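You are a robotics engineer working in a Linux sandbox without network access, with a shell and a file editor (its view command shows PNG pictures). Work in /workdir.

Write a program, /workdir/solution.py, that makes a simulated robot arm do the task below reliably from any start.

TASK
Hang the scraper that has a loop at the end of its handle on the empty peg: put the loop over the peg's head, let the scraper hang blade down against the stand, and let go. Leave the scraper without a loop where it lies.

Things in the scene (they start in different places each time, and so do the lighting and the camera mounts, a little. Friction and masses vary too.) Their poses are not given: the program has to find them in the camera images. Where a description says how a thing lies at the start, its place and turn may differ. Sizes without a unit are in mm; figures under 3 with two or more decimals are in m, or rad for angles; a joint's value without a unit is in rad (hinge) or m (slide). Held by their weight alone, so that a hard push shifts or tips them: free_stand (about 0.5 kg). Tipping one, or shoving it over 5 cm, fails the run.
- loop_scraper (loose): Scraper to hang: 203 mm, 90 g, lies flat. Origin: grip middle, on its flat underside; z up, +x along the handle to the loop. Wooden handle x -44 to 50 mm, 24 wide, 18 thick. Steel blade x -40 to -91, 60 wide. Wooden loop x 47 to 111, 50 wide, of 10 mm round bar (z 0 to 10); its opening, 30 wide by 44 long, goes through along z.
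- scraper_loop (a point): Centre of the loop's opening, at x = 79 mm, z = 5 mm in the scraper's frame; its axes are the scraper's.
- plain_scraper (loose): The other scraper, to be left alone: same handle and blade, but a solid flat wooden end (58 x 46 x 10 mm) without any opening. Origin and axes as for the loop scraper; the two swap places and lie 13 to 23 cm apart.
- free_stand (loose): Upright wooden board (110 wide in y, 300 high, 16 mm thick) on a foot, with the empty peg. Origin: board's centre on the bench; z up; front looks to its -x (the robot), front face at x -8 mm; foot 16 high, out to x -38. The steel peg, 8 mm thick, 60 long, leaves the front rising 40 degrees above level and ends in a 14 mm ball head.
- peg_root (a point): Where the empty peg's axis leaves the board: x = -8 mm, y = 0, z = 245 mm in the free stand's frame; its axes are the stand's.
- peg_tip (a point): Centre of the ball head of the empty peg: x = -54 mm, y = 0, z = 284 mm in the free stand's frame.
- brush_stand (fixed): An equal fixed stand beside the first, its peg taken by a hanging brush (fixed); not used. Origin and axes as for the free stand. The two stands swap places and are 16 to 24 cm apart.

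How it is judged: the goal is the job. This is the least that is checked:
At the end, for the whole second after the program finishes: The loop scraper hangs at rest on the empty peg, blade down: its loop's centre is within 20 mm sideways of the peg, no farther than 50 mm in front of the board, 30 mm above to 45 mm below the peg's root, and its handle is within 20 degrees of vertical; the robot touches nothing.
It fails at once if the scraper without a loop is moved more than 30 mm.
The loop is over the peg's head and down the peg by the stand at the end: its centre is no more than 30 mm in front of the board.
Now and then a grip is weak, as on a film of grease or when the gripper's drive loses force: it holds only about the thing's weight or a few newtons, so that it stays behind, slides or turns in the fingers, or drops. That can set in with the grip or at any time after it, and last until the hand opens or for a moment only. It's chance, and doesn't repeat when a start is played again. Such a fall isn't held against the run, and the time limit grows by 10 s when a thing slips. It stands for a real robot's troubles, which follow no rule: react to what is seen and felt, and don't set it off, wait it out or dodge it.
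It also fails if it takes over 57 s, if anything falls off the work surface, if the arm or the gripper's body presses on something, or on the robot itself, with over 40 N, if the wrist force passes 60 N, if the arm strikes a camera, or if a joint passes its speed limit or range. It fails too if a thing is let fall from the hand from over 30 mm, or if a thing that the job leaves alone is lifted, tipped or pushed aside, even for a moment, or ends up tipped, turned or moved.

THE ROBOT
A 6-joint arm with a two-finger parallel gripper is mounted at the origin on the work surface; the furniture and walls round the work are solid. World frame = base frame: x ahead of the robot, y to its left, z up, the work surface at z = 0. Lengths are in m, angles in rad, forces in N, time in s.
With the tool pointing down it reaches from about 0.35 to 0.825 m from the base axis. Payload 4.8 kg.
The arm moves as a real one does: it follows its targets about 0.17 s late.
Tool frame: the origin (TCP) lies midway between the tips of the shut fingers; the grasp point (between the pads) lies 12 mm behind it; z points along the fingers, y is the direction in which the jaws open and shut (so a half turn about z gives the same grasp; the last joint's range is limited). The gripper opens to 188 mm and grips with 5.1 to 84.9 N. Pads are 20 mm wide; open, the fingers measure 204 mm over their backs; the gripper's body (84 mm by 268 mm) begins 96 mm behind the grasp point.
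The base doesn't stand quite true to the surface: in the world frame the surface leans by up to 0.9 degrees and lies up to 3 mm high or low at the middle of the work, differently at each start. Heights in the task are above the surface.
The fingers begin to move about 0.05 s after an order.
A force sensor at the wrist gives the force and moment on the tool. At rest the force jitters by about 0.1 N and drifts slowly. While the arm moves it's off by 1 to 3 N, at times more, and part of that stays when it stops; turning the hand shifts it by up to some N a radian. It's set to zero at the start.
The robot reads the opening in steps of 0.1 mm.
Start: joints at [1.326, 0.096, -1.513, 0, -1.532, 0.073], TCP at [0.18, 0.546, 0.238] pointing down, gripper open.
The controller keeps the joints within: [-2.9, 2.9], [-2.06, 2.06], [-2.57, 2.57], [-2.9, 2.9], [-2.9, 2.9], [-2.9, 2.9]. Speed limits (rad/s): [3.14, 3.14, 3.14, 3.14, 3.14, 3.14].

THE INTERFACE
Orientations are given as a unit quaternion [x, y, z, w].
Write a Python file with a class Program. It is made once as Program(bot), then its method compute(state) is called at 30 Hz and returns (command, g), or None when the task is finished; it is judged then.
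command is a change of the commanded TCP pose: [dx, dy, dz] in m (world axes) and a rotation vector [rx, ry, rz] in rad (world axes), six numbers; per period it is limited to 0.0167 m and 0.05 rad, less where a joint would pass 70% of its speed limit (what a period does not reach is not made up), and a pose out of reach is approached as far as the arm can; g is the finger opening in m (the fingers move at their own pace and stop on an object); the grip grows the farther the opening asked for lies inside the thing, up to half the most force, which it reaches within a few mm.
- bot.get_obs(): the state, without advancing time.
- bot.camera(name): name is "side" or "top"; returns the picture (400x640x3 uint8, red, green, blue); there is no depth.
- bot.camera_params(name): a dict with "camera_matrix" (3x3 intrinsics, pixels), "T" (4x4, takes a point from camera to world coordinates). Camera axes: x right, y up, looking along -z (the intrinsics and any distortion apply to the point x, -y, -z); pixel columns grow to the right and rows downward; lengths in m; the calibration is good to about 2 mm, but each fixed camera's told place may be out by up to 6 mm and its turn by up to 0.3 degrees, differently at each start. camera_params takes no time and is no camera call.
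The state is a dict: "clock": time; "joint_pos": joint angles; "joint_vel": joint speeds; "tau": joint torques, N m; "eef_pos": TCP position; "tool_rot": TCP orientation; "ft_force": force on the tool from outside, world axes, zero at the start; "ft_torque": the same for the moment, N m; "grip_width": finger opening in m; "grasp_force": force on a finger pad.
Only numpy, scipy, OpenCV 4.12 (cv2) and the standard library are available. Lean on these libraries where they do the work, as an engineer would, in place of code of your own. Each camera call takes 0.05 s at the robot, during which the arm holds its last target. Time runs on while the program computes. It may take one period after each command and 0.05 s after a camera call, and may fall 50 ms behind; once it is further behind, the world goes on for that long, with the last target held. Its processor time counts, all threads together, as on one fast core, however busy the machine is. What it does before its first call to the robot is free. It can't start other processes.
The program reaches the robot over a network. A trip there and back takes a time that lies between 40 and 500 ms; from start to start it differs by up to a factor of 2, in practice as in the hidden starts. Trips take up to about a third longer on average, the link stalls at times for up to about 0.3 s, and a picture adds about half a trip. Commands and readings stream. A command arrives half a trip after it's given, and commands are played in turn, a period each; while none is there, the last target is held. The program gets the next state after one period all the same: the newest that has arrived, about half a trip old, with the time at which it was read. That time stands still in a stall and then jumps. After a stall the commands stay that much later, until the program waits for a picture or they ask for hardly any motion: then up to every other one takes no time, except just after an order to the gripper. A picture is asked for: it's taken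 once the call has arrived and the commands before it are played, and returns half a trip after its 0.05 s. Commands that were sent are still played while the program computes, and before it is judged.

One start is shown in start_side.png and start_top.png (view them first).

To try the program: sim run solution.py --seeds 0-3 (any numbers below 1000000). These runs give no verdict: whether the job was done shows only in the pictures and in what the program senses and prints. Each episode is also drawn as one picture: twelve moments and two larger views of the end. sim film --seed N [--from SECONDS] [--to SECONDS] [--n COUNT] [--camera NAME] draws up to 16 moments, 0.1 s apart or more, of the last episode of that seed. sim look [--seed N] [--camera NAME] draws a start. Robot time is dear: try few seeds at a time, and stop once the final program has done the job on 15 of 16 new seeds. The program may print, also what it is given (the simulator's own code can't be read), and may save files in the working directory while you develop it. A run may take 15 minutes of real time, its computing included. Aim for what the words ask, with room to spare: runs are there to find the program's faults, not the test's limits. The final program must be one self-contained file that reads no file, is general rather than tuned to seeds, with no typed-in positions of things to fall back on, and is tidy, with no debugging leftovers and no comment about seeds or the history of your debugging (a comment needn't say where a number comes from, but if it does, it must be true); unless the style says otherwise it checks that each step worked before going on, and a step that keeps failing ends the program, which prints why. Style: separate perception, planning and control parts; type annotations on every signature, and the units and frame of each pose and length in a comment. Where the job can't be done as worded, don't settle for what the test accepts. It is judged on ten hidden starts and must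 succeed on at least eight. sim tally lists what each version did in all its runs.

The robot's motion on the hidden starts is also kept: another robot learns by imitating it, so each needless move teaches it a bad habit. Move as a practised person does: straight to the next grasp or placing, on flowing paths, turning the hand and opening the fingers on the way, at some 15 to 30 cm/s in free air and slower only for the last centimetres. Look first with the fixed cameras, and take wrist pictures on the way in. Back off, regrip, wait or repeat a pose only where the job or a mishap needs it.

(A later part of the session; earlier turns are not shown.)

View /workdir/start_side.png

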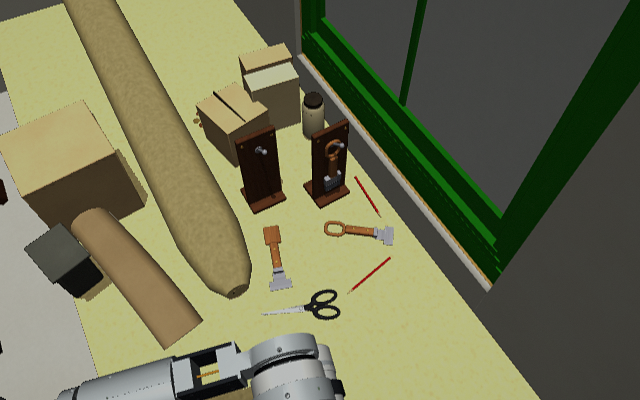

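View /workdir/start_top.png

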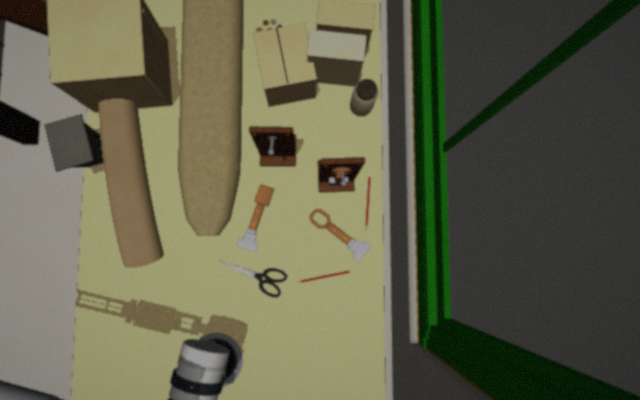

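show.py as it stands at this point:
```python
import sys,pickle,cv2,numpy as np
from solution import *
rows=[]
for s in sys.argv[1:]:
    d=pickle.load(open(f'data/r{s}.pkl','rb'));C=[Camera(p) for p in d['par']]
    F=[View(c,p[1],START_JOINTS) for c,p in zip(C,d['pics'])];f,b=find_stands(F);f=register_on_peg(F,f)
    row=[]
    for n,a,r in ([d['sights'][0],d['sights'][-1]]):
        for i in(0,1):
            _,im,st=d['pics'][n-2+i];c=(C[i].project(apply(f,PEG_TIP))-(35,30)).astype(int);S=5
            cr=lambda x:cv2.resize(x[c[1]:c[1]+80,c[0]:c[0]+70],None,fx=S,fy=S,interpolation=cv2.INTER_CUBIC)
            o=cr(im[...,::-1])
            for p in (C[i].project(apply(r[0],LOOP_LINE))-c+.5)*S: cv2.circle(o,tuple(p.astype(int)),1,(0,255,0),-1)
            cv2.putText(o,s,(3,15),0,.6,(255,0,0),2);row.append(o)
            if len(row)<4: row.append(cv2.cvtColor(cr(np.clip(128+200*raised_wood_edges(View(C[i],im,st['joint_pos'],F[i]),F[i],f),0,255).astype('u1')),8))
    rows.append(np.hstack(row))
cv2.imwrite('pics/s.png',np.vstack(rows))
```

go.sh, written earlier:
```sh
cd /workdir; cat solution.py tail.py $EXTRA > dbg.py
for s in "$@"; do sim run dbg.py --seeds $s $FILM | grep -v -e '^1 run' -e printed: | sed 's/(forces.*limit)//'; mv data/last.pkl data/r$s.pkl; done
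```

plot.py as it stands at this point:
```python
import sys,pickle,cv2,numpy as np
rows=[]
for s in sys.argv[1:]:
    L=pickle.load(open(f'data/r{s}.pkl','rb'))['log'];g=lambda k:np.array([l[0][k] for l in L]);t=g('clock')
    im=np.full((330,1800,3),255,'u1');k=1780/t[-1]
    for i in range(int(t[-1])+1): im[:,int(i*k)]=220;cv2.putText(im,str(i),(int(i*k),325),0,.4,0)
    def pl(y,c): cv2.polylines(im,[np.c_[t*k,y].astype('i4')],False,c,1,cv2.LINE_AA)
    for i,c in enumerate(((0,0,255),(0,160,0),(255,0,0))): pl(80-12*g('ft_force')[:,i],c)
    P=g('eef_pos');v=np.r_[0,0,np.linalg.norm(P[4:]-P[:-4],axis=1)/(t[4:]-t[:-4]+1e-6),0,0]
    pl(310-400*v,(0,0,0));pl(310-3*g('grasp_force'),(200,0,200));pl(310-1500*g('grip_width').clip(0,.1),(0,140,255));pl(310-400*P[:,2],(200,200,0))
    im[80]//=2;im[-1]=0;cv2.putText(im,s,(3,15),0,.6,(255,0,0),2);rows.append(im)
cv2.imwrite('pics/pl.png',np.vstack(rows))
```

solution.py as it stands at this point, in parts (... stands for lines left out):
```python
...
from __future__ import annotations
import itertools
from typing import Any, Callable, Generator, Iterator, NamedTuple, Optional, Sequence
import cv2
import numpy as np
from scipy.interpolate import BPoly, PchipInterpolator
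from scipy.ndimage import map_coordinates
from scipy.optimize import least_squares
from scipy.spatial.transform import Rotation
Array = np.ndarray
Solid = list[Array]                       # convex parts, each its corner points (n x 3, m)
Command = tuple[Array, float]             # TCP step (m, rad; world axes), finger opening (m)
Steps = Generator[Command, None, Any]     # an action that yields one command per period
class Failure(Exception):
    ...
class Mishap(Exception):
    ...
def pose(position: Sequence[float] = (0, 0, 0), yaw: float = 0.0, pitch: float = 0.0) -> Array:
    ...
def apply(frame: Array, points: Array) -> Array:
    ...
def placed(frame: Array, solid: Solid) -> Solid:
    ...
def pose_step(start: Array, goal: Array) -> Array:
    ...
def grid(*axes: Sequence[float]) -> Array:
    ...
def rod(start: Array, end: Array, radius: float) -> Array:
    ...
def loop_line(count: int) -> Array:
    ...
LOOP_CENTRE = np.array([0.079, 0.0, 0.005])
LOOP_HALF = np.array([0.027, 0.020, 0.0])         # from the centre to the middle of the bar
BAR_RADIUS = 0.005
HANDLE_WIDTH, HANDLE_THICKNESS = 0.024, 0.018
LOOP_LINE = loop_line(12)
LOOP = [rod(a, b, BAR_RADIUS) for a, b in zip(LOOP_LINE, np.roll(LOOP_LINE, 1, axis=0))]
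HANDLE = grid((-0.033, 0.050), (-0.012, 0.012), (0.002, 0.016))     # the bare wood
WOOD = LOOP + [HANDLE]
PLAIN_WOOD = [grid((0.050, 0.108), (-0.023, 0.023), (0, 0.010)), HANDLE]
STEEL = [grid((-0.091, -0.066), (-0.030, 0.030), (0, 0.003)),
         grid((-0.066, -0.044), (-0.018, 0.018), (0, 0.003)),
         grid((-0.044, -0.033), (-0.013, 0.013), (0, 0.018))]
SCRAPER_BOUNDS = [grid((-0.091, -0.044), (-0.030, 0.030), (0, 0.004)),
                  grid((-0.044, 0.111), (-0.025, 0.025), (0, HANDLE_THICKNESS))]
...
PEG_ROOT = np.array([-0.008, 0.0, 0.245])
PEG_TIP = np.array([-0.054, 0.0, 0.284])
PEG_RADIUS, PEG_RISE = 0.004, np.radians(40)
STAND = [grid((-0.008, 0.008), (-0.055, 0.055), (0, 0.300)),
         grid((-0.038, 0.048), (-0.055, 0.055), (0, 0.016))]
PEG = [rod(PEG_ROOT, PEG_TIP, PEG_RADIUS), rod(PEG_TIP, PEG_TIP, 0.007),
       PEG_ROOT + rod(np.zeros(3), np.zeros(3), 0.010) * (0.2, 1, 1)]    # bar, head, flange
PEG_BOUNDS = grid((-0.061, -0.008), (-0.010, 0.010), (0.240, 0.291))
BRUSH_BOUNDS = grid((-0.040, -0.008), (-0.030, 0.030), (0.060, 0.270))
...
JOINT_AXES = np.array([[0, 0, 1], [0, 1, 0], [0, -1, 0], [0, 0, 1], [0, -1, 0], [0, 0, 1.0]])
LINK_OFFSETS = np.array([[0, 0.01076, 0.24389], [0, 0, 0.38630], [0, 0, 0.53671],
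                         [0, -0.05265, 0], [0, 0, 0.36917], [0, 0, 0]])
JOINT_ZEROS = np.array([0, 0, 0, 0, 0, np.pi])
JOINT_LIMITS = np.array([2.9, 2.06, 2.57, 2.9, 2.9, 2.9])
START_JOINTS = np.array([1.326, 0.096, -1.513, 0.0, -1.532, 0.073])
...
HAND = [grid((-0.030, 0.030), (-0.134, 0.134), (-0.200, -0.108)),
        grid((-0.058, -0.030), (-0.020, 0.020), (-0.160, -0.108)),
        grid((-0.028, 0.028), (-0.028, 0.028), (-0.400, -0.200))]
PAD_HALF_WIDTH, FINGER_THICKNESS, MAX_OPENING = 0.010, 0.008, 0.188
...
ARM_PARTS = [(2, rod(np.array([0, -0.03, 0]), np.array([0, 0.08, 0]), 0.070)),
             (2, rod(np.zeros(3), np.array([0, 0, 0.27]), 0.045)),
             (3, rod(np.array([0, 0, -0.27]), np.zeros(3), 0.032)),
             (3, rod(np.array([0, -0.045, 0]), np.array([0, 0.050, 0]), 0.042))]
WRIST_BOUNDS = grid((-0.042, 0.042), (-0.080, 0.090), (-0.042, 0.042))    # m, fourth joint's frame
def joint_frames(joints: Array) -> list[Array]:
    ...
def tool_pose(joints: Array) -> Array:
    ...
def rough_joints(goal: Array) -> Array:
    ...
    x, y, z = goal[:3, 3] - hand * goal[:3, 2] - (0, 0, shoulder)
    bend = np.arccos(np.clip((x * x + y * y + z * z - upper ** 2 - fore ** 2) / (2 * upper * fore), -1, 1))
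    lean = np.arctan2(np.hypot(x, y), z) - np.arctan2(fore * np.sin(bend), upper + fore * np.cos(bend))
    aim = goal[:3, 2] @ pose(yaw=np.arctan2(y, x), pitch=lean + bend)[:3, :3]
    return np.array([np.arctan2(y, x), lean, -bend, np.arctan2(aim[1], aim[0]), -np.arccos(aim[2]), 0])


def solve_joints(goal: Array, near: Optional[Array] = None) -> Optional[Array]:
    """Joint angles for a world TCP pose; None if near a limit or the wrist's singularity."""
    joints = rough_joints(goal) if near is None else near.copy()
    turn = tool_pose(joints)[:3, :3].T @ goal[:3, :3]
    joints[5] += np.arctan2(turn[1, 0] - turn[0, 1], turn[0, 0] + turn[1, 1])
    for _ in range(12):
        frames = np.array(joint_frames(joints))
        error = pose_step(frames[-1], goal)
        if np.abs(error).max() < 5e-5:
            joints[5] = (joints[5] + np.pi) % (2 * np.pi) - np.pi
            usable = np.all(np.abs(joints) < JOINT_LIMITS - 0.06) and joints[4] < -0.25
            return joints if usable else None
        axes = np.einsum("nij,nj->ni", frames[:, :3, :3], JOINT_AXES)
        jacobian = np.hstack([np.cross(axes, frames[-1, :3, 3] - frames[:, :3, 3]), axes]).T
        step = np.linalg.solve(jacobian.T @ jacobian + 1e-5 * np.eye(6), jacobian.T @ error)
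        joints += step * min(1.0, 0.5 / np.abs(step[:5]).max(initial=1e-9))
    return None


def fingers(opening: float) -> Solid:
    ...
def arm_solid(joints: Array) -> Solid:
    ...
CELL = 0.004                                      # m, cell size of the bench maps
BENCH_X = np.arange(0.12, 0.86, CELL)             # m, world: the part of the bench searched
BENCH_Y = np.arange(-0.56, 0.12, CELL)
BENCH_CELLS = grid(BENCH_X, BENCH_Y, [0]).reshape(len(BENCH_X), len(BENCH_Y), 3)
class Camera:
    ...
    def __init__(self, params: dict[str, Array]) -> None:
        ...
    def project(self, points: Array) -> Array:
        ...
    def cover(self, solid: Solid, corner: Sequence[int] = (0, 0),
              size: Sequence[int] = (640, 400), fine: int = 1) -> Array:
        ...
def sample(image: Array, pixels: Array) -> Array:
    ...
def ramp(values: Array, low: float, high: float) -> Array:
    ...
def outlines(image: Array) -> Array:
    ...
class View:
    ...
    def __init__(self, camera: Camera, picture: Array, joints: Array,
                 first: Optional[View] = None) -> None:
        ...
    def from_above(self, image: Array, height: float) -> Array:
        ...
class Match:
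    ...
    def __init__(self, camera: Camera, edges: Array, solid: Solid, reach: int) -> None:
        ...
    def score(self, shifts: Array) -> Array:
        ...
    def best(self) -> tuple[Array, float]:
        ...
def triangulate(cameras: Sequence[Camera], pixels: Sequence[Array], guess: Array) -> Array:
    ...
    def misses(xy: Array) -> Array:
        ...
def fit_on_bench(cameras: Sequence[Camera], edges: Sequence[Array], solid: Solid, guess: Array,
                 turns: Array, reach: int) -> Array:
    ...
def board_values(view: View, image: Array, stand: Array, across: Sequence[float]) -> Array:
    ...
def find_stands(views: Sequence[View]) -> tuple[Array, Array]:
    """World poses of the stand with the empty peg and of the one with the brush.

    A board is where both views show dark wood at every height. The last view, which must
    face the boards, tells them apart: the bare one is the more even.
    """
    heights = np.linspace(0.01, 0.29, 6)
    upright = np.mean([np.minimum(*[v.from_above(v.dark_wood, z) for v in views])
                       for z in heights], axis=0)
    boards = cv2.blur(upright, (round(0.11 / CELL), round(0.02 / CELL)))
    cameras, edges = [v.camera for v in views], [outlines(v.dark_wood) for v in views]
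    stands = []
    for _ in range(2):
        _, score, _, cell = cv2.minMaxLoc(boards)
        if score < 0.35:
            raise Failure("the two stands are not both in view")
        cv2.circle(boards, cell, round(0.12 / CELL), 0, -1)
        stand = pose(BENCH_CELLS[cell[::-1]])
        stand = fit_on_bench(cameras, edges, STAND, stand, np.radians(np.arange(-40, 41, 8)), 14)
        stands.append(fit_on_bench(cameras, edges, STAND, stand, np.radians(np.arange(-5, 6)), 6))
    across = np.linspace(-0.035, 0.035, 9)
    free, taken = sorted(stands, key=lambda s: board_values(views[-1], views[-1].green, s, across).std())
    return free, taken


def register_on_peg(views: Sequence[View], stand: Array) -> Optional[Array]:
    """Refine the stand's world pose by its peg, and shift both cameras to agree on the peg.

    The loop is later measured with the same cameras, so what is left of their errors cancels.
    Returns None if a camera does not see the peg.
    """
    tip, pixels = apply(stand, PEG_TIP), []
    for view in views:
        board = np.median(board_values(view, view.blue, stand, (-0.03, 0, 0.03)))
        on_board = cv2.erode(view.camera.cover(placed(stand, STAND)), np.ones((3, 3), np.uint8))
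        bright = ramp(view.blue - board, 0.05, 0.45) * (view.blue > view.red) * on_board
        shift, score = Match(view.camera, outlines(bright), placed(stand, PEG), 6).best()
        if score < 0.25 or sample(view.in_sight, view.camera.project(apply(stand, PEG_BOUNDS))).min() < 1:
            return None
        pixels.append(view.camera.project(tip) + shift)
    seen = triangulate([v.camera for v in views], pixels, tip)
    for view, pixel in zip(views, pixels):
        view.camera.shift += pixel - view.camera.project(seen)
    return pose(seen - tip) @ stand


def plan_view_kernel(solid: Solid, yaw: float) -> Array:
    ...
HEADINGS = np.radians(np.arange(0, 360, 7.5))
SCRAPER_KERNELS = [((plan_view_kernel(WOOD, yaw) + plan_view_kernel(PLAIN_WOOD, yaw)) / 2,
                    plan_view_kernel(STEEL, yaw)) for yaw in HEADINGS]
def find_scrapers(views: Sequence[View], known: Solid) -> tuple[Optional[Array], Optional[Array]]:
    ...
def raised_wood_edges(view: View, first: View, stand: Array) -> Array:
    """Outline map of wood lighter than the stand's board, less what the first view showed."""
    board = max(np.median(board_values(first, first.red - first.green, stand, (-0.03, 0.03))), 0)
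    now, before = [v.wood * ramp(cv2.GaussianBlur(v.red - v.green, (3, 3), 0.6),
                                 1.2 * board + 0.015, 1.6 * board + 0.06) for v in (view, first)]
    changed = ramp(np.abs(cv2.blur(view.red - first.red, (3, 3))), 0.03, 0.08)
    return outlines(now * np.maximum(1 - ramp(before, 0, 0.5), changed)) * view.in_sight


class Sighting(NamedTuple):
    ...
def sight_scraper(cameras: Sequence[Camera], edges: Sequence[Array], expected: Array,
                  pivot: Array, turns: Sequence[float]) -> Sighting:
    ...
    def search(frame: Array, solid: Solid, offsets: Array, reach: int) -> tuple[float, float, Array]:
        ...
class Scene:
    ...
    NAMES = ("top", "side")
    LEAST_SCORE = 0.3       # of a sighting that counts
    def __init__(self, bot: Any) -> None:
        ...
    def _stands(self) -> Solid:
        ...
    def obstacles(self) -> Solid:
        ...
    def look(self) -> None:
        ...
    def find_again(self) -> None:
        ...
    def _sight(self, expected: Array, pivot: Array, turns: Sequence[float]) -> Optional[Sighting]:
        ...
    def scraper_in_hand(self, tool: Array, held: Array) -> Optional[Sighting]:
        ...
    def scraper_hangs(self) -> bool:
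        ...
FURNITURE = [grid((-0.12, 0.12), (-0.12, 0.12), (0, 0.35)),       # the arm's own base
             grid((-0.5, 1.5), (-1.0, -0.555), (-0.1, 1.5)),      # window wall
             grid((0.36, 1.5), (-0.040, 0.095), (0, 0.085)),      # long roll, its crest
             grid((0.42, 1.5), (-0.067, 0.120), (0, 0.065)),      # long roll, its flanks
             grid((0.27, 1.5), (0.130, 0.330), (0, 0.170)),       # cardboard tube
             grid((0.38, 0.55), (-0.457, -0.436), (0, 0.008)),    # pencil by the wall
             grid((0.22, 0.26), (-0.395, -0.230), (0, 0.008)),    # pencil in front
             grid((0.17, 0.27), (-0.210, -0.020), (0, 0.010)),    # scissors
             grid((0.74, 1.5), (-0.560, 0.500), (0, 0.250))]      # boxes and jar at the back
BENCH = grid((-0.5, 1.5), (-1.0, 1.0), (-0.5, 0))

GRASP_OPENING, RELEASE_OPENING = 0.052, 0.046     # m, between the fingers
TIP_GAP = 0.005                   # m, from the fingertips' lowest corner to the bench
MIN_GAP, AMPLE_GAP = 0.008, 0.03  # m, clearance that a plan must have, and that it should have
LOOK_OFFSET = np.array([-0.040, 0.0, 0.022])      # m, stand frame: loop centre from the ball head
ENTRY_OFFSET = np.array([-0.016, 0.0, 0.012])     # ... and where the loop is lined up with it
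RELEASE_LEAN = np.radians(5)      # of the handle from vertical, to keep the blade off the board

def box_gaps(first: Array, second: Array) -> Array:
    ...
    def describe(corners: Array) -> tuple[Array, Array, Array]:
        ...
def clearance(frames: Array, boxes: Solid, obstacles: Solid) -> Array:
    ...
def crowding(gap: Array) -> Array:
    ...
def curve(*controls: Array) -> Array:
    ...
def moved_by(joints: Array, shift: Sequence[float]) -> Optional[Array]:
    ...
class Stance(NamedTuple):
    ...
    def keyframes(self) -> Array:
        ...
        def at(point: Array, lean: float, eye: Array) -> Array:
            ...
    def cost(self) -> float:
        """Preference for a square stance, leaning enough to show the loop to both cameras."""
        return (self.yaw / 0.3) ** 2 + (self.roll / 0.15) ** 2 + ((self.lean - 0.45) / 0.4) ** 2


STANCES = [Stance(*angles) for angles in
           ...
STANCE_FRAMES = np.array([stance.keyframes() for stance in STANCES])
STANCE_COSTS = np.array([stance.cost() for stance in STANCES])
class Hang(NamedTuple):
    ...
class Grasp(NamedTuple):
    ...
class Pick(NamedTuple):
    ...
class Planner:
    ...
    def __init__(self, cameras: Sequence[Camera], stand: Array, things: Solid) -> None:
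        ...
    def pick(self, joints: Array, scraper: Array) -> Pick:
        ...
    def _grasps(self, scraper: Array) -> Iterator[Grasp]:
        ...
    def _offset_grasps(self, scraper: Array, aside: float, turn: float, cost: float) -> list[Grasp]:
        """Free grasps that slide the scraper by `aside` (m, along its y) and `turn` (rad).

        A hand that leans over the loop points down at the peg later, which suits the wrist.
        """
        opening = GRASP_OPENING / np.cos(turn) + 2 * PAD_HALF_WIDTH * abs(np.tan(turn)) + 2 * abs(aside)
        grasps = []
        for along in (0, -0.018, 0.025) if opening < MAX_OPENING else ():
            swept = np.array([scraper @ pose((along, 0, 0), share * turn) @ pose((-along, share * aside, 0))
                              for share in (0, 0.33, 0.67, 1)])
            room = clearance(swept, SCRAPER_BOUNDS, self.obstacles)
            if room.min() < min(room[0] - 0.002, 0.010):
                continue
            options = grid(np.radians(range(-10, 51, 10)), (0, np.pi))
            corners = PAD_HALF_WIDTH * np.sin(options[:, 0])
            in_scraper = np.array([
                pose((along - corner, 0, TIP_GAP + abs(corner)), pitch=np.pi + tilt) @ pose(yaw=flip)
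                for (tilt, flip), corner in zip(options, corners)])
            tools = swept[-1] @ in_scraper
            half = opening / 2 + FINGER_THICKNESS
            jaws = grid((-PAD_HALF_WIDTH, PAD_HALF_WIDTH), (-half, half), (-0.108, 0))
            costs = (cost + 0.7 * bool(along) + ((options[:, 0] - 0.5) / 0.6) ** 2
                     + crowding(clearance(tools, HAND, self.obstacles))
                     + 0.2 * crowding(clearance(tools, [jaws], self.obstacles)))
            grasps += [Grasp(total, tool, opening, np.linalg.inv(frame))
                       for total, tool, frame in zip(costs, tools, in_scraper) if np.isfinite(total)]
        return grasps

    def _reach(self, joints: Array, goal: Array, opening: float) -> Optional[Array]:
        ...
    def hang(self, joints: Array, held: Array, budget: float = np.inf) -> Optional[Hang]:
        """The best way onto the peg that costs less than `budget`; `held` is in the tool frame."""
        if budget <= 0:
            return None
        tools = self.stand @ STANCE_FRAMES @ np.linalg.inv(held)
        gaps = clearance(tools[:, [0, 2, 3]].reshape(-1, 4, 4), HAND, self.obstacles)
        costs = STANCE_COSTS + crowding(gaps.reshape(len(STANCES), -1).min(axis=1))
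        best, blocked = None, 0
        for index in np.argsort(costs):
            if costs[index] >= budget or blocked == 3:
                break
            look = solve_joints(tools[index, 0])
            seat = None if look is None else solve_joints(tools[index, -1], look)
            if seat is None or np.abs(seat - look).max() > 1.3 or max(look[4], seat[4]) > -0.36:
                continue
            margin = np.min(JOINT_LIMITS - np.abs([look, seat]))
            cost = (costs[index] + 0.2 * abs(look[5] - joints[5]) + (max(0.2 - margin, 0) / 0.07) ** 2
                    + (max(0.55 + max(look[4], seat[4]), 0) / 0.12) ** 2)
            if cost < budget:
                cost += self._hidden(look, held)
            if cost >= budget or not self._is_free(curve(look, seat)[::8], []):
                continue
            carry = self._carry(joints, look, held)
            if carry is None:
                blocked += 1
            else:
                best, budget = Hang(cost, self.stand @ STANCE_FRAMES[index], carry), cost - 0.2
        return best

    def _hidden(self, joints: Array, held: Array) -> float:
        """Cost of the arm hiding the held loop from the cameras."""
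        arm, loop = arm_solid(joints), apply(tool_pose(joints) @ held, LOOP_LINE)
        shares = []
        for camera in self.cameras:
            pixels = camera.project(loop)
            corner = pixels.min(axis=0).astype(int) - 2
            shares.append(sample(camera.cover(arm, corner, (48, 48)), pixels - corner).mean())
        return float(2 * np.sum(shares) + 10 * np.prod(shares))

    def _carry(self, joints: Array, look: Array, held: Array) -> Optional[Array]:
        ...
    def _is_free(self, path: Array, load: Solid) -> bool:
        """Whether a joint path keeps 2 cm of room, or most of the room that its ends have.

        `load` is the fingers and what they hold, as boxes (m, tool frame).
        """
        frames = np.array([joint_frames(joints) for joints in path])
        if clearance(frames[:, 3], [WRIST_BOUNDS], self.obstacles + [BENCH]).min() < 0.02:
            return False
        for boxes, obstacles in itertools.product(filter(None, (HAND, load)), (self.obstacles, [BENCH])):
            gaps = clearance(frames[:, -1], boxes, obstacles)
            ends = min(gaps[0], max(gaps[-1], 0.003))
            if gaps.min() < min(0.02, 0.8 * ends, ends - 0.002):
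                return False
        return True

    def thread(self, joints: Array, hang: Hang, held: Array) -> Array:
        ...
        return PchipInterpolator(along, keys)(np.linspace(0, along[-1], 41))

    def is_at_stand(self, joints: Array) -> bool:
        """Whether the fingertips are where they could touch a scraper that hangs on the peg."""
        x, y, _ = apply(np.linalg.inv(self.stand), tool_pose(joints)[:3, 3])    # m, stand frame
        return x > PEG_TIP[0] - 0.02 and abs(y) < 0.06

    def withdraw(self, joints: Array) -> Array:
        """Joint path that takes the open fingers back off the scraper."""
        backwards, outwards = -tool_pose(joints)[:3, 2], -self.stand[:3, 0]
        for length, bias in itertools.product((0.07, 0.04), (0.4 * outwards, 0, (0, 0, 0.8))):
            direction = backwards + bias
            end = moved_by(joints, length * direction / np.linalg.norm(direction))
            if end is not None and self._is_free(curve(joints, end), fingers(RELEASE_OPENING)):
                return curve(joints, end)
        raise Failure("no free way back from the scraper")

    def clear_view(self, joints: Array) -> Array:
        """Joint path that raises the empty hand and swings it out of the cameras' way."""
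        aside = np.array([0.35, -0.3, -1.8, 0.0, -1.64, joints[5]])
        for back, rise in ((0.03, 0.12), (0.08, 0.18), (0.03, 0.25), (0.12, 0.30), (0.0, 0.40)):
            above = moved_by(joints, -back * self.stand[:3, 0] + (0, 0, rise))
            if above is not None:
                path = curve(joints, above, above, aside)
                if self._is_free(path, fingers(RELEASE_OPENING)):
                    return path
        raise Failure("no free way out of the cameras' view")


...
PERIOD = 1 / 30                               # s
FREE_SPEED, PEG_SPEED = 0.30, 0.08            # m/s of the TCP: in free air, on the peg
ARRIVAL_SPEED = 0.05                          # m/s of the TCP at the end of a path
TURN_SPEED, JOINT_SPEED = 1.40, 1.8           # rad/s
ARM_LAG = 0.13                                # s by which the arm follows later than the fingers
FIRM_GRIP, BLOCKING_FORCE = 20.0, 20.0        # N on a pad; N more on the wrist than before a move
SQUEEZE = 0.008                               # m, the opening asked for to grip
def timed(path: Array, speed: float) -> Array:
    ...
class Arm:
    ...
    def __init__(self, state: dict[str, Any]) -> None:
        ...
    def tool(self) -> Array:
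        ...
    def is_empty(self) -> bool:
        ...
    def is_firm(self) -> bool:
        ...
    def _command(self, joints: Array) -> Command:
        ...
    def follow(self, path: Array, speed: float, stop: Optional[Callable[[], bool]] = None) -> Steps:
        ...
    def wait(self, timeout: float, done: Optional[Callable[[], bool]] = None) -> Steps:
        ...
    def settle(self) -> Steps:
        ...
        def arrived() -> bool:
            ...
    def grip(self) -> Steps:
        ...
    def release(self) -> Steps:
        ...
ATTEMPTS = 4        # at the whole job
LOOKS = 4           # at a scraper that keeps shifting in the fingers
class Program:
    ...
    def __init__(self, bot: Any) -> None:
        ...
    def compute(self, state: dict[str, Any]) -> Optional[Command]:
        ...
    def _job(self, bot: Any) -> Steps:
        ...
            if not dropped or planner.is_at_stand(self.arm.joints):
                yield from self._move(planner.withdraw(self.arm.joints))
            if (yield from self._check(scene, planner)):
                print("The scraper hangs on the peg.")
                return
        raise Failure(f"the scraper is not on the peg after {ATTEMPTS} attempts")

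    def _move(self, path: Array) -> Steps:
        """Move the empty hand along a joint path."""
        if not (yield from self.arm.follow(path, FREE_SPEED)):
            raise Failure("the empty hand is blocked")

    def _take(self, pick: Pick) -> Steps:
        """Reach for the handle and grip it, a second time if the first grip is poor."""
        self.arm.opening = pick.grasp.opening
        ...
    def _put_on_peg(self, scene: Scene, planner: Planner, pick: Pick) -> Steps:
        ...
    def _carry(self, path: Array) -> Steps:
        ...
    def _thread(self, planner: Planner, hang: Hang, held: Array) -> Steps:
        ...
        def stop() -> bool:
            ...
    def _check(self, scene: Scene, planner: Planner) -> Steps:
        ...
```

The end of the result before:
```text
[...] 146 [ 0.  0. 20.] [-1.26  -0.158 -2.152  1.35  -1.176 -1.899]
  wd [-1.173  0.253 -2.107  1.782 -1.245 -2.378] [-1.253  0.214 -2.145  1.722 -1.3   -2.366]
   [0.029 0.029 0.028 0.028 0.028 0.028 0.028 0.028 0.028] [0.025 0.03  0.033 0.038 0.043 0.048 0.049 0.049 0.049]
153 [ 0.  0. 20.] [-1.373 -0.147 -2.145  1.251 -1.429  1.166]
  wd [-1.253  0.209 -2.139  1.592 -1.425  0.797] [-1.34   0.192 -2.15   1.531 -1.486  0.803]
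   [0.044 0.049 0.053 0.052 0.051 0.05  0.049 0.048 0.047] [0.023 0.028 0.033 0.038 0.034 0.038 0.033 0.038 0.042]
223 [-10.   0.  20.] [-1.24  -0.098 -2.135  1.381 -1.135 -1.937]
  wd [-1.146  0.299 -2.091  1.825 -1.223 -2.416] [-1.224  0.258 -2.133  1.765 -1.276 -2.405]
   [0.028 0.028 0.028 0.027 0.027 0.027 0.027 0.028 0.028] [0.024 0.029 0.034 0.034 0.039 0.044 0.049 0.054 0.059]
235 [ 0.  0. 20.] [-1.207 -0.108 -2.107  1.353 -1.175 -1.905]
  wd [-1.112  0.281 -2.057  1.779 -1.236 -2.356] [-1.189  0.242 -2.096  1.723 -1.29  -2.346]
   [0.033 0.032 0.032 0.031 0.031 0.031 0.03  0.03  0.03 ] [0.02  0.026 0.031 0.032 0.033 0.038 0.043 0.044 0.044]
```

```bash
cd /workdir; cat > ed5.py <<'E'
exec(open('edh.py').read())
rep("JOINT_LIMITS - 0.06)","JOINT_LIMITS - 0.03)")
between("            look = solve_joints(tools[index, 0])","            carry = self._carry(",'''            look = solve_joints(tools[index, 0])
            seat = None if look is None else solve_joints(tools[index, -1], look)
            if seat is None:
                continue
            cost = costs[index] + 0.2 * abs(look[5] - joints[5]) + self._strain(look, seat)
            if cost < budget:
                cost += self._hidden(look, held)
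            if cost >= budget or self.withdraw(seat) is None:
                continue
''')
rep('''    def _hidden(''','''    def _strain(self, look: Array, seat: Array) -> float:
        """Cost of threading between these joint angles with little room left for corrections."""
        to_limit = np.min(JOINT_LIMITS - np.abs([look, seat]))
        to_singularity = -max(look[4], seat[4])
        if to_limit < 0.09 or to_singularity < 0.36 or np.abs(seat - look).max() > 1.3:
            return np.inf
        wrists = np.array([joint_frames(joints)[3] for joints in (look, seat)])
        room = clearance(wrists, [WRIST_BOUNDS], self.obstacles).min()
        return float((max(0.2 - to_limit, 0) / 0.07) ** 2 + (max(0.55 - to_singularity, 0) / 0.12) ** 2
                     + crowding(room - 0.02))

    def _hidden(''')
rep("self.obstacles + [BENCH]).min() < 0.02:","self.obstacles + [BENCH]).min() < 0.015:")
between("    def withdraw(","    def clear_view",'''    def withdraw(self, joints: Array) -> Optional[Array]:
        """A free joint path that takes the open fingers back off the scraper."""
        backwards, outwards, up = -tool_pose(joints)[:3, 2], -self.stand[:3, 0], np.array([0, 0, 1])
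        for length, bias in itertools.product((0.07, 0.045, 0.025), (0.4 * outwards, 0.2 * up, up)):
            direction = backwards + bias
            end = moved_by(joints, length * direction / np.linalg.norm(direction))
            if end is not None and self._is_free(curve(joints, end)[::8], fingers(RELEASE_OPENING)):
                return curve(joints, end)
        return None

''')
rep('''-> Array:
        """Joint path that raises''','''-> Optional[Array]:
        """A free joint path that raises''')
rep('''        raise Failure("no free way out of the cameras' view")''','''        return None''')
rep('''    def _move(self, path: Array) -> Steps:
        """Move the empty hand along a joint path."""
        if not (yield''','''    def _move(self, path: Optional[Array]) -> Steps:
        """Move the open hand along a joint path; it stays where it is if there is no free one."""
        if path is not None and not (yield''')
rep('''0.9, 1.7)
''','''0.9, 1.7)
        self.dark = ramp(1 - self.green + redness, 0.2, 1.1)    # linear, so blur moves no edge
''')
rep("outlines(v.dark_wood)","outlines(v.dark)")
open('solution.py','w').write(s)
E
python3 ed5.py; python3 mc.py; FILM=--film bash go.sh 15 2 6 11 10 5;  python3 show.py 15 2 6 11
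```

View /workdir/pics/s.png

```text
98 no grasp leads to the peg without a collision [ 0.628 -0.189] 0 [ 0.527 -0.373] -24 [ 0.517 -0.183] -64 [ 0.361 -0.325] -5
172 no grasp leads to the peg without a collision [ 0.589 -0.148] -3 [ 0.542 -0.368] 19 [ 0.505 -0.232] -19 [ 0.391 -0.303] -11
298 t cost gap maxrot open yaw clearviewfails
[[  0.023   0.121  -0.009   0.039   0.052 -40.      0.   ]
 [  0.031   0.412   0.01    0.046   0.052 -30.      0.   ]
 [  0.051   0.609   0.015   0.046   0.052 -10.      0.   ]
 [  0.209   1.545   0.024   0.047   0.052   0.      0.   ]
 [  0.35    3.649   0.029   0.047   0.052  10.      0.   ]
 [  0.548   6.445   0.03    0.048   0.072  10.      0.   ]
 [  0.971   9.966   0.031   0.048   0.132  20.      0.   ]
 [  6.232  16.964   0.034   0.049   0.179  30.      0.   ]]
seed 15: ran (14.32 s, 0.95 s of it while the program computed)
  peaks : {'wrist_N': 8.83, 'joint_speed': 0.32}
    stand [ 655.6 -227.5] scr [ 373.3 -272.9] -103 tilt 30 open 72 x -5 [-40.   0.  20.] cost 4.1 5.5
    t9.6 sight [-1.  11.  -0.5] turn -0 score 0.81 False w 23.9 f 39 err [-0.  -0.1 -0.3]
    t13.0 sight [-2. -8. -6.] turn 0 score 0.55 False w 46.0 f 0 err [ 0.1 -0.2 -0.4]
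    The scraper hangs on the peg.
seed 15 drawn, picture: /workdir/pics/film_22_15.png
seed 2: ran (13.21 s, 0.7 s of it while the program computed)
  peaks : {'wrist_N': 4.16, 'joint_speed': 0.37}
    stand [ 607.2 -164.9] scr [ 401.4 -239.2] -2 tilt 10 open 52 x -2 [20.  0. 32.] cost 0.4 2.0
    t7.8 sight [-1.  4. -4.] turn 0 score 0.85 False w 23.6 f 42 err [-0.1  0.7 -0.1]
    t11.8 sight [ -3.5   5.  -10.5] turn 0 score 0.58 False w 46.0 f 0 err [ 0.1 -0.1 -0.3]
    The scraper hangs on the peg.
seed 2 drawn, picture: /workdir/pics/film_23_2.png
seed 6: ran (13.9 s, 0.52 s of it while the program computed)
  peaks : {'wrist_N': 5.35, 'joint_speed': 0.44}
    stand [ 608.6 -213.2] scr [ 464.2 -293.8] -107 tilt 20 open 52 x 22 [ 0.  0. 20.] cost 1.4 0.5
    t8.8 sight [-0.  0.  0.] turn -0 score 0.86 False w 23.7 f 42 err [0.1 0.2 0.1]
    t12.5 sight [-2.5 -4.5 -6. ] turn 0 score 0.66 False w 46.0 f 0 err [ 0.1  0.4 -0.4]
    The scraper hangs on the peg.
seed 6 drawn, picture: /workdir/pics/film_24_6.png
seed 11: ran (18.72 s, 2.11 s of it while the program computed)
  peaks : {'wrist_N': 4.87, 'joint_speed': 0.5}
    stand [ 641.1 -203. ] scr [ 349.1 -301.1] -88 tilt 10 open 52 x -20 [10. 12. 20.] cost 1.1 5.6
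    t9.8 sight [  2.    1.  -11.5] turn 0 score 0.49 False w 23.4 f 42 err [-0.   0.1 -0.3]
    t13.7 sight [-3.5  0.  -6. ] turn 0 score 0.22 False w 46.0 f 0 err [ 0.  -0.1 -0.3]
    t17.2 sight [ -8.  -4. -15.] turn 0 score 0.26 False w 46.0 f 0 err [-0.8 -0.3 -0.4]
    Giving up: the scraper with the loop is not seen lying on the bench.
seed 11 drawn, picture: /workdir/pics/film_25_11.png
seed 10: ran (14.54 s, 0.72 s of it while the program computed)
  peaks : {'wrist_N': 4.16, 'joint_speed': 0.44}
    stand [ 571.4 -183.2] scr [ 453.7 -323.8] 158 tilt 30 open 52 x -5 [10.  0. 20.] cost 0.0 1.8
    t9.4 sight [-5.5  6.  -2. ] turn 0 score 0.51 False w 23.6 f 42 err [ 0.2  1.1 -0.7]
    t13.1 sight [-2.5  2.  -7. ] turn 0 score 0.49 False w 46.0 f 0 err [ 0.1 -0.1 -0.3]
    The scraper hangs on the peg.
seed 10 drawn, picture: /workdir/pics/film_26_10.png
seed 5: ran (13.07 s, 0.33 s of it while the program computed)
  peaks : {'wrist_N': 7.95, 'joint_speed': 0.25}
    stand [ 607.8 -348.5] scr [ 485.5 -119.6] 161 tilt 0 open 52 x 0 [ 0.  0. 20.] cost 1.1 0.3
    t8.3 sight [ 0.5 -2.5  0. ] turn 0 score 0.81 False w 23.7 f 42 err [-0.3 -0.3 -0.4]
    t11.7 sight [ -7.5   0.5 -11. ] turn 0 score 0.54 False w 46.0 f 0 err [-0.2 -0.7 -0.2]
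    The scraper hangs on the peg.
seed 5 drawn, picture: /workdir/pics/film_27_5.png
```

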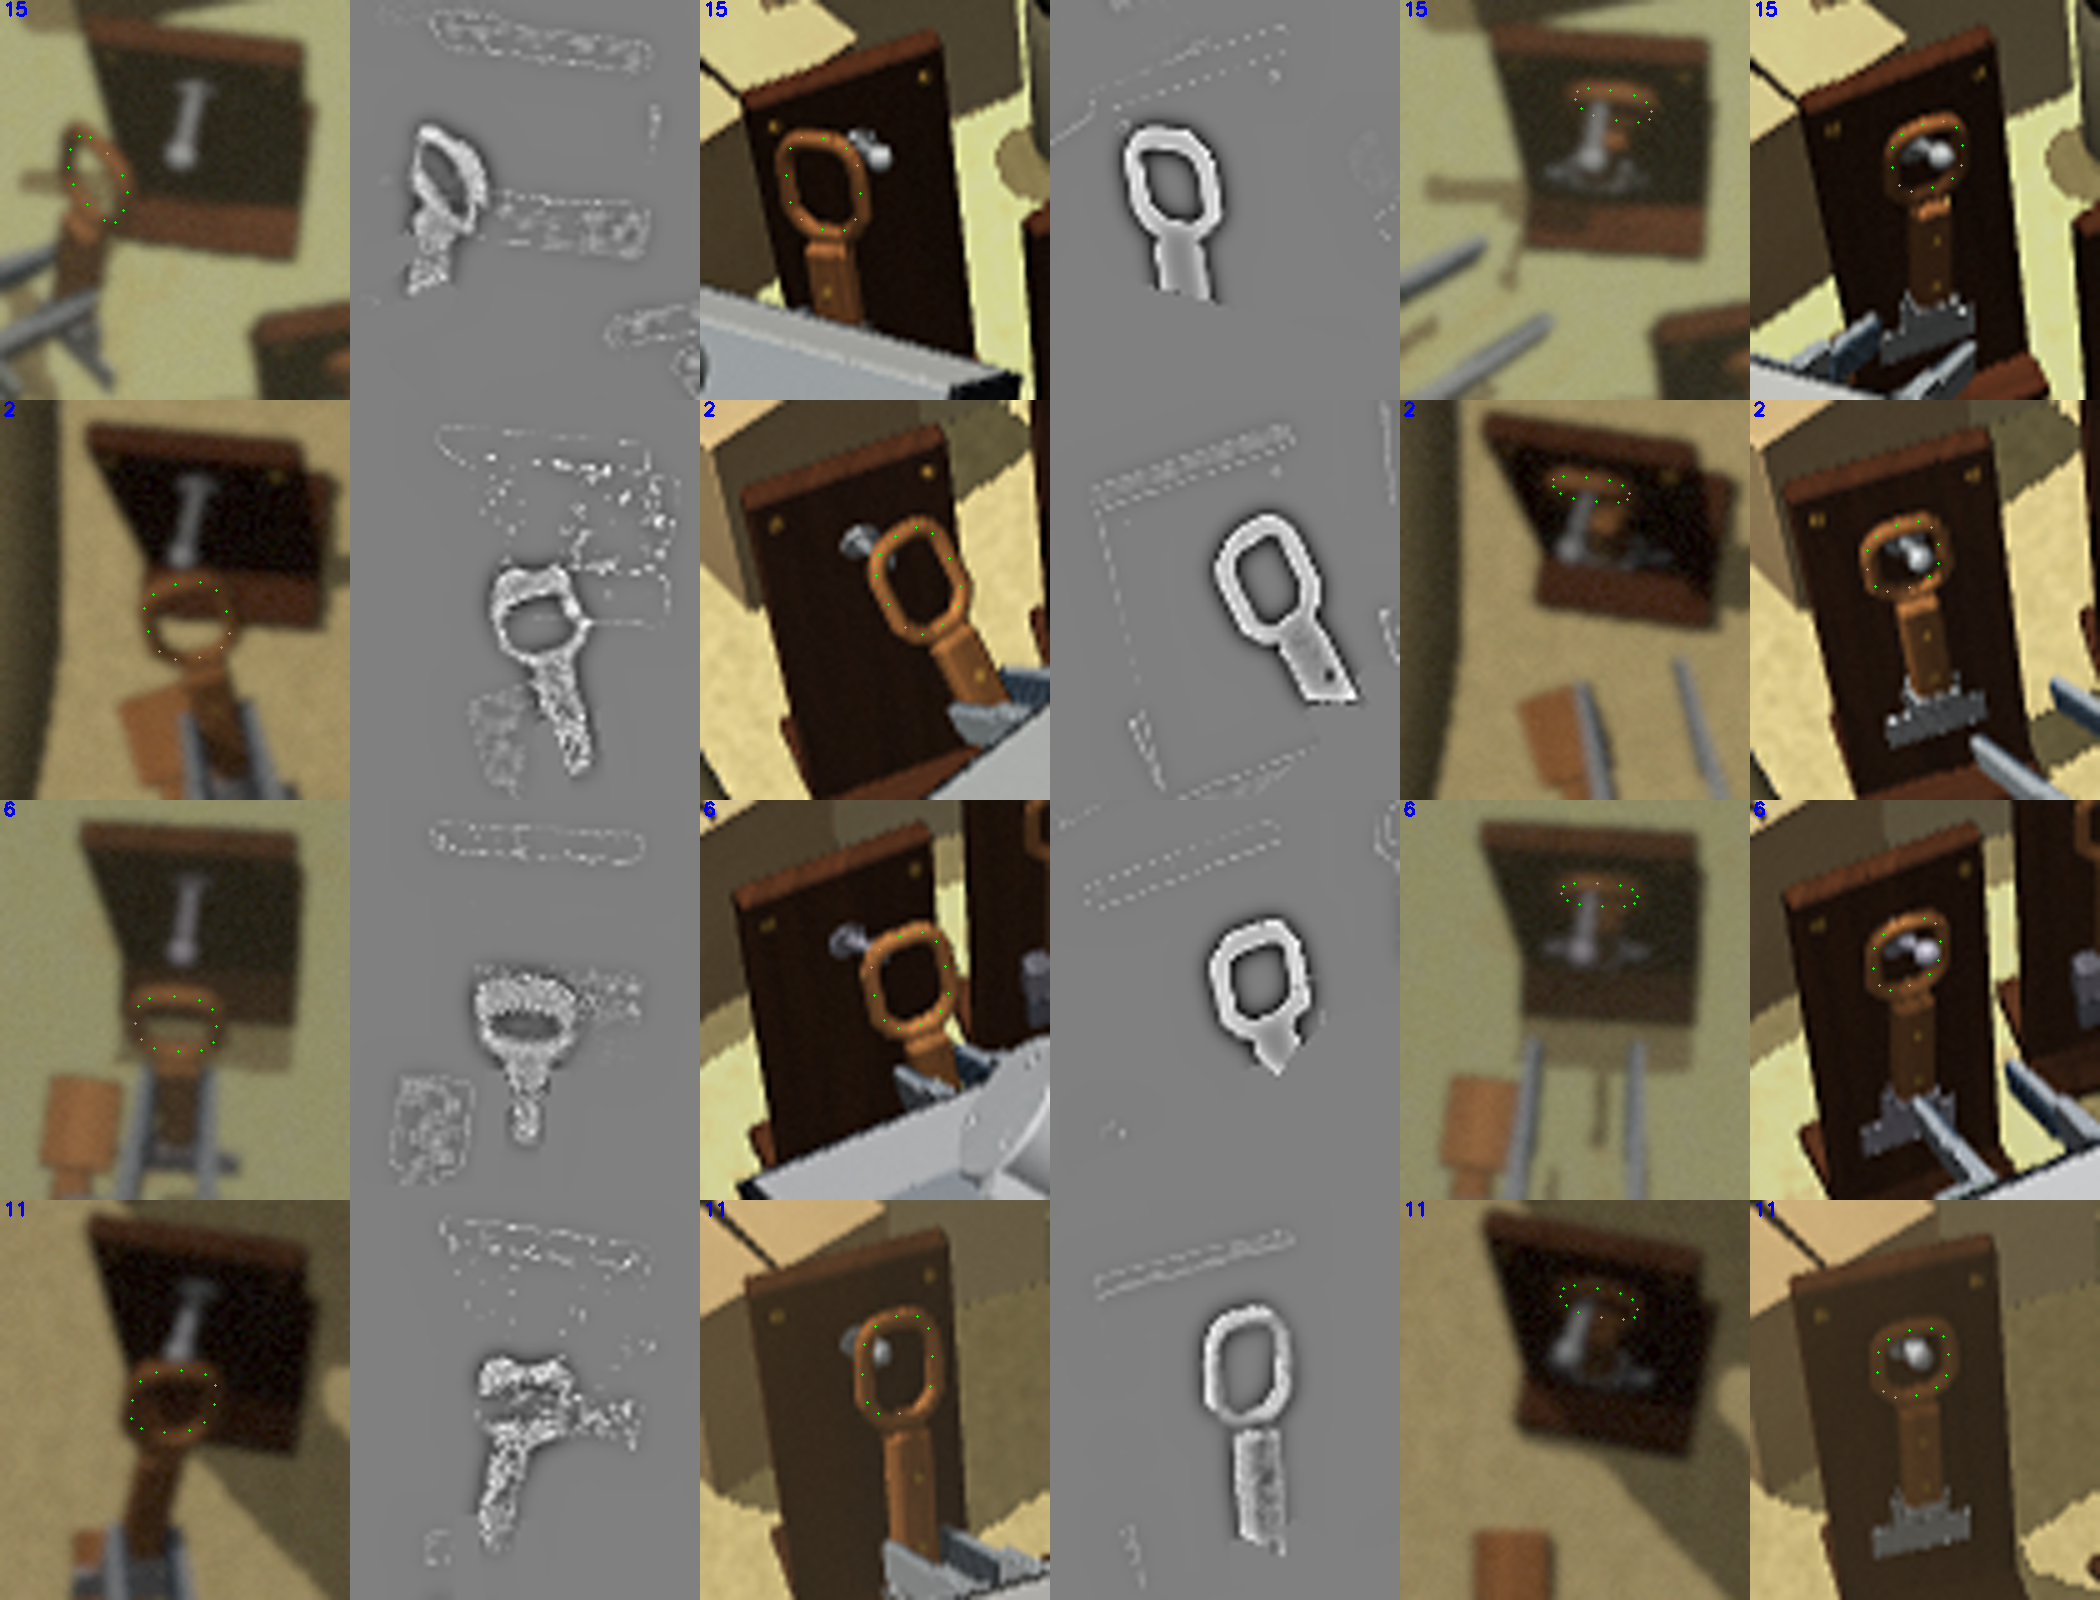

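```bash
cd /workdir; cat > ed6.py <<'E'
exec(open('edh.py').read())
rep("1.2 * board + 0.015, 1.6 * board + 0.06","1.1 * board + 0.01, 1.3 * board + 0.035")
rep("GRASP_OPENING, RELEASE_OPENING = 0.052,","GRASP_OPENING, RELEASE_OPENING = 0.058,")
rep("0.2 * crowding(clearance(tools, [jaws], self.obstacles))","0.3 * crowding(clearance(tools, [jaws], self.obstacles) + 0.005)")
rep("((self.lean - 0.45) / 0.4) ** 2","((self.lean - 0.42) / 0.25) ** 2")
open('solution.py','w').write(s)
E
cat > ts.py <<'E'
import sys,pickle,cv2,numpy as np
from solution import *
np.set_printoptions(precision=1,suppress=True,linewidth=200)
for s in sys.argv[1:]:
    d=pickle.load(open(f'data/r{s}.pkl','rb'));o=[0,1] if d['pics'][0][0]=='top' else [1,0]
    C=[Camera(d['par'][i]) for i in o]
    F=[View(c,d['pics'][i][1],START_JOINTS) for c,i in zip(C,o)];f,b=find_stands(F);f=register_on_peg(F,f)
    out=s;SS=[d['sights'][0],d['sights'][-1]]
    for (n,_,_),(_,a,_) in ((SS[0],SS[0]),(SS[1],SS[1]),(SS[0],SS[1]),(SS[1],SS[0])):
        a=a[-3:]
        V=[View(c,d['pics'][n-2+i][1],d['pics'][n-1][2]['joint_pos'],x) for c,i,x in zip(C,o,F)]
        r=sight_scraper(C,[raised_wood_edges(v,x,f) for v,x in zip(V,F)],*a);D=np.linalg.inv(a[0])@r.scraper
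        out+=' | %s %.2f %d'%((apply(D,LOOP_CENTRE)-LOOP_CENTRE)*1000,r.score,r.slipped)
    top=placed(f,[grid((-.008,.008),(-.055,.055),(.299,.3))]);m=cv2.dilate((C[1].cover(top)>0).astype('u1'),np.ones((7,7),'u1'))>0
    gy,gx=np.gradient(cv2.GaussianBlur(F[1].red,(0,0),1));df=cv2.GaussianBlur(F[1].red-V[1].red,(0,0),1)
    print(out,'standmove mm',2.6*np.linalg.lstsq(np.c_[gx[m],gy[m]],df[m])[0])
E
A="0 1 4 12 15 2 6 11 10 5"; python3 ts.py $A; python3 ed6.py; python3 ts.py $A; python3 plot.py 15 5 11
```

View /workdir/pics/pl.png

```text
0 | [-4.5  2.5 -2.5] 0.83 0 | [-4.   2.5 -3.5] 0.62 0 | [-1.  -9.5 14.5] 0.51 0 | [14.5 16.5  1. ] 0.41 0 standmove mm [-0.5  0.7]
1 | [-2.   3.5  3.5] 0.72 0 | [-7.  -2.5 -6.5] 0.57 0 | [ 0. -0.  0.] -0.00 0 | [-32.1  14.5 -74.3] 0.27 1 standmove mm [-0.1  1.2]
4 | [-7.  -0.5  8.5] 0.78 0 | [-8.  -1.5 -7.5] 0.66 0 | [-35.  -15.5  11. ] 0.33 1 | [ 12.  10. -15.] 0.52 0 standmove mm [-0.4 -0. ]
12 | [-3.5  1.5 -2. ] 0.85 0 | [-5.5  4.5 -5.5] 0.45 0 | [-34.   2.   6.] 0.16 1 | [-12.5   8.5 -76.6] 0.34 1 standmove mm [-0.6  1.3]
15 | [-1.  11.  -0.5] 0.81 0 | [-2. -8. -6.] 0.55 0 | [ 36.5  16.  -19. ] 0.14 1 | [ 10.  -14.5 -12.5] 0.25 0 standmove mm [1.3 1.5]
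2 | [-1.  4. -4.] 0.85 0 | [ -3.5   5.  -10.5] 0.58 0 | [-21.  15.   5.] 0.15 1 | [-10.8  -2.  -79.6] 0.40 1 standmove mm [-0.6 -0.4]
6 | [-0.  0.  0.] 0.86 0 | [-2.5 -4.5 -6. ] 0.66 0 | [-17.   12.5  11. ] 0.17 1 | [-27.7  -0.5 -70. ] 0.38 1 standmove mm [-0.4  0.7]
11 | [  2.    1.  -11.5] 0.49 0 | [ -2.  -4. -12.] 0.25 0 | [  6.  -14.5  18.5] 0.28 0 | [ 4.  4. -6.] 0.05 0 standmove mm [-0.8  1.1]
10 | [-5.5  6.  -2. ] 0.51 0 | [-2.5  2.  -7. ] 0.49 0 | [-12.  -19.5  12. ] 0.46 0 | [-26.8   0.5 -71.1] 0.32 1 standmove mm [-0.5  1. ]
5 | [ 0.5 -2.5  0. ] 0.81 0 | [ -7.5   0.5 -11. ] 0.54 0 | [-25.5  -4.    8. ] 0.15 1 | [-32.    5.  -77.4] 0.35 1 standmove mm [-0.3  0.5]
0 | [-6.  2. -5.] 0.83 0 | [-5.  2. -4.] 0.77 0 | [-22.  -14.   -3.5] 0.49 1 | [16.  16.  -1.2] 0.64 1 standmove mm [-0.5  0.7]
1 | [-2.   3.5  3.5] 0.82 0 | [-10.5  -4.   -8.5] 0.70 0 | [ -2.    2.5 -14.5] 0.04 0 | [-35.1   8.5 -79.9] 0.22 1 standmove mm [-0.1  1.2]
4 | [-7.5 -0.5  8. ] 0.82 0 | [-11.   -1.5  -9.5] 0.75 0 | [-28.5 -17.   18. ] 0.34 1 | [35.5 14.   5.5] 0.78 1 standmove mm [-0.4 -0. ]
12 | [-4.   1.5 -3. ] 0.87 0 | [-6.5  4.  -6. ] 0.60 0 | [-34.   2.   6.] 0.18 1 | [ 30.5  -7.  -19. ] 0.23 1 standmove mm [-0.6  1.3]
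15 | [-1.  11.  -0.5] 0.82 0 | [-3.5 -7.5 -7. ] 0.72 0 | [ 41.  16. -16.] 0.13 1 | [ 10.  -13.5 -12.5] 0.36 0 standmove mm [1.3 1.5]
2 | [-1.5  3.5 -5.5] 0.86 0 | [ -3.5   4.5 -11. ] 0.72 0 | [ 30.  -16.   -6.5] 0.14 1 | [-10.9  -2.  -80.3] 0.43 1 standmove mm [-0.6 -0.4]
6 | [-0.  0.  0.] 0.86 0 | [-2.5 -4.5 -6. ] 0.81 0 | [-16.  13.  11.] 0.18 1 | [  9.5  18.5 -14.5] 0.51 0 standmove mm [-0.4  0.7]
11 | [  2.   1. -11.] 0.56 0 | [ -3.5  -4.  -13.5] 0.45 0 | [  1.  -16.5  12.5] 0.34 0 | [  4.7   7.  -37.6] 0.20 1 standmove mm [-0.8  1.1]
10 | [-5.5  6.  -2. ] 0.52 0 | [-6.  2. -9.] 0.53 0 | [ -4.  -17.5  18.5] 0.45 0 | [-27.6   1.5 -72.7] 0.33 1 standmove mm [-0.5  1. ]
5 | [ 0.5 -2.5  0. ] 0.85 0 | [ -9.5  -0.5 -12. ] 0.62 0 | [-22.  -4.   8.] 0.16 1 | [-33.5   6.  -78.8] 0.34 1 standmove mm [-0.3  0.5]
```

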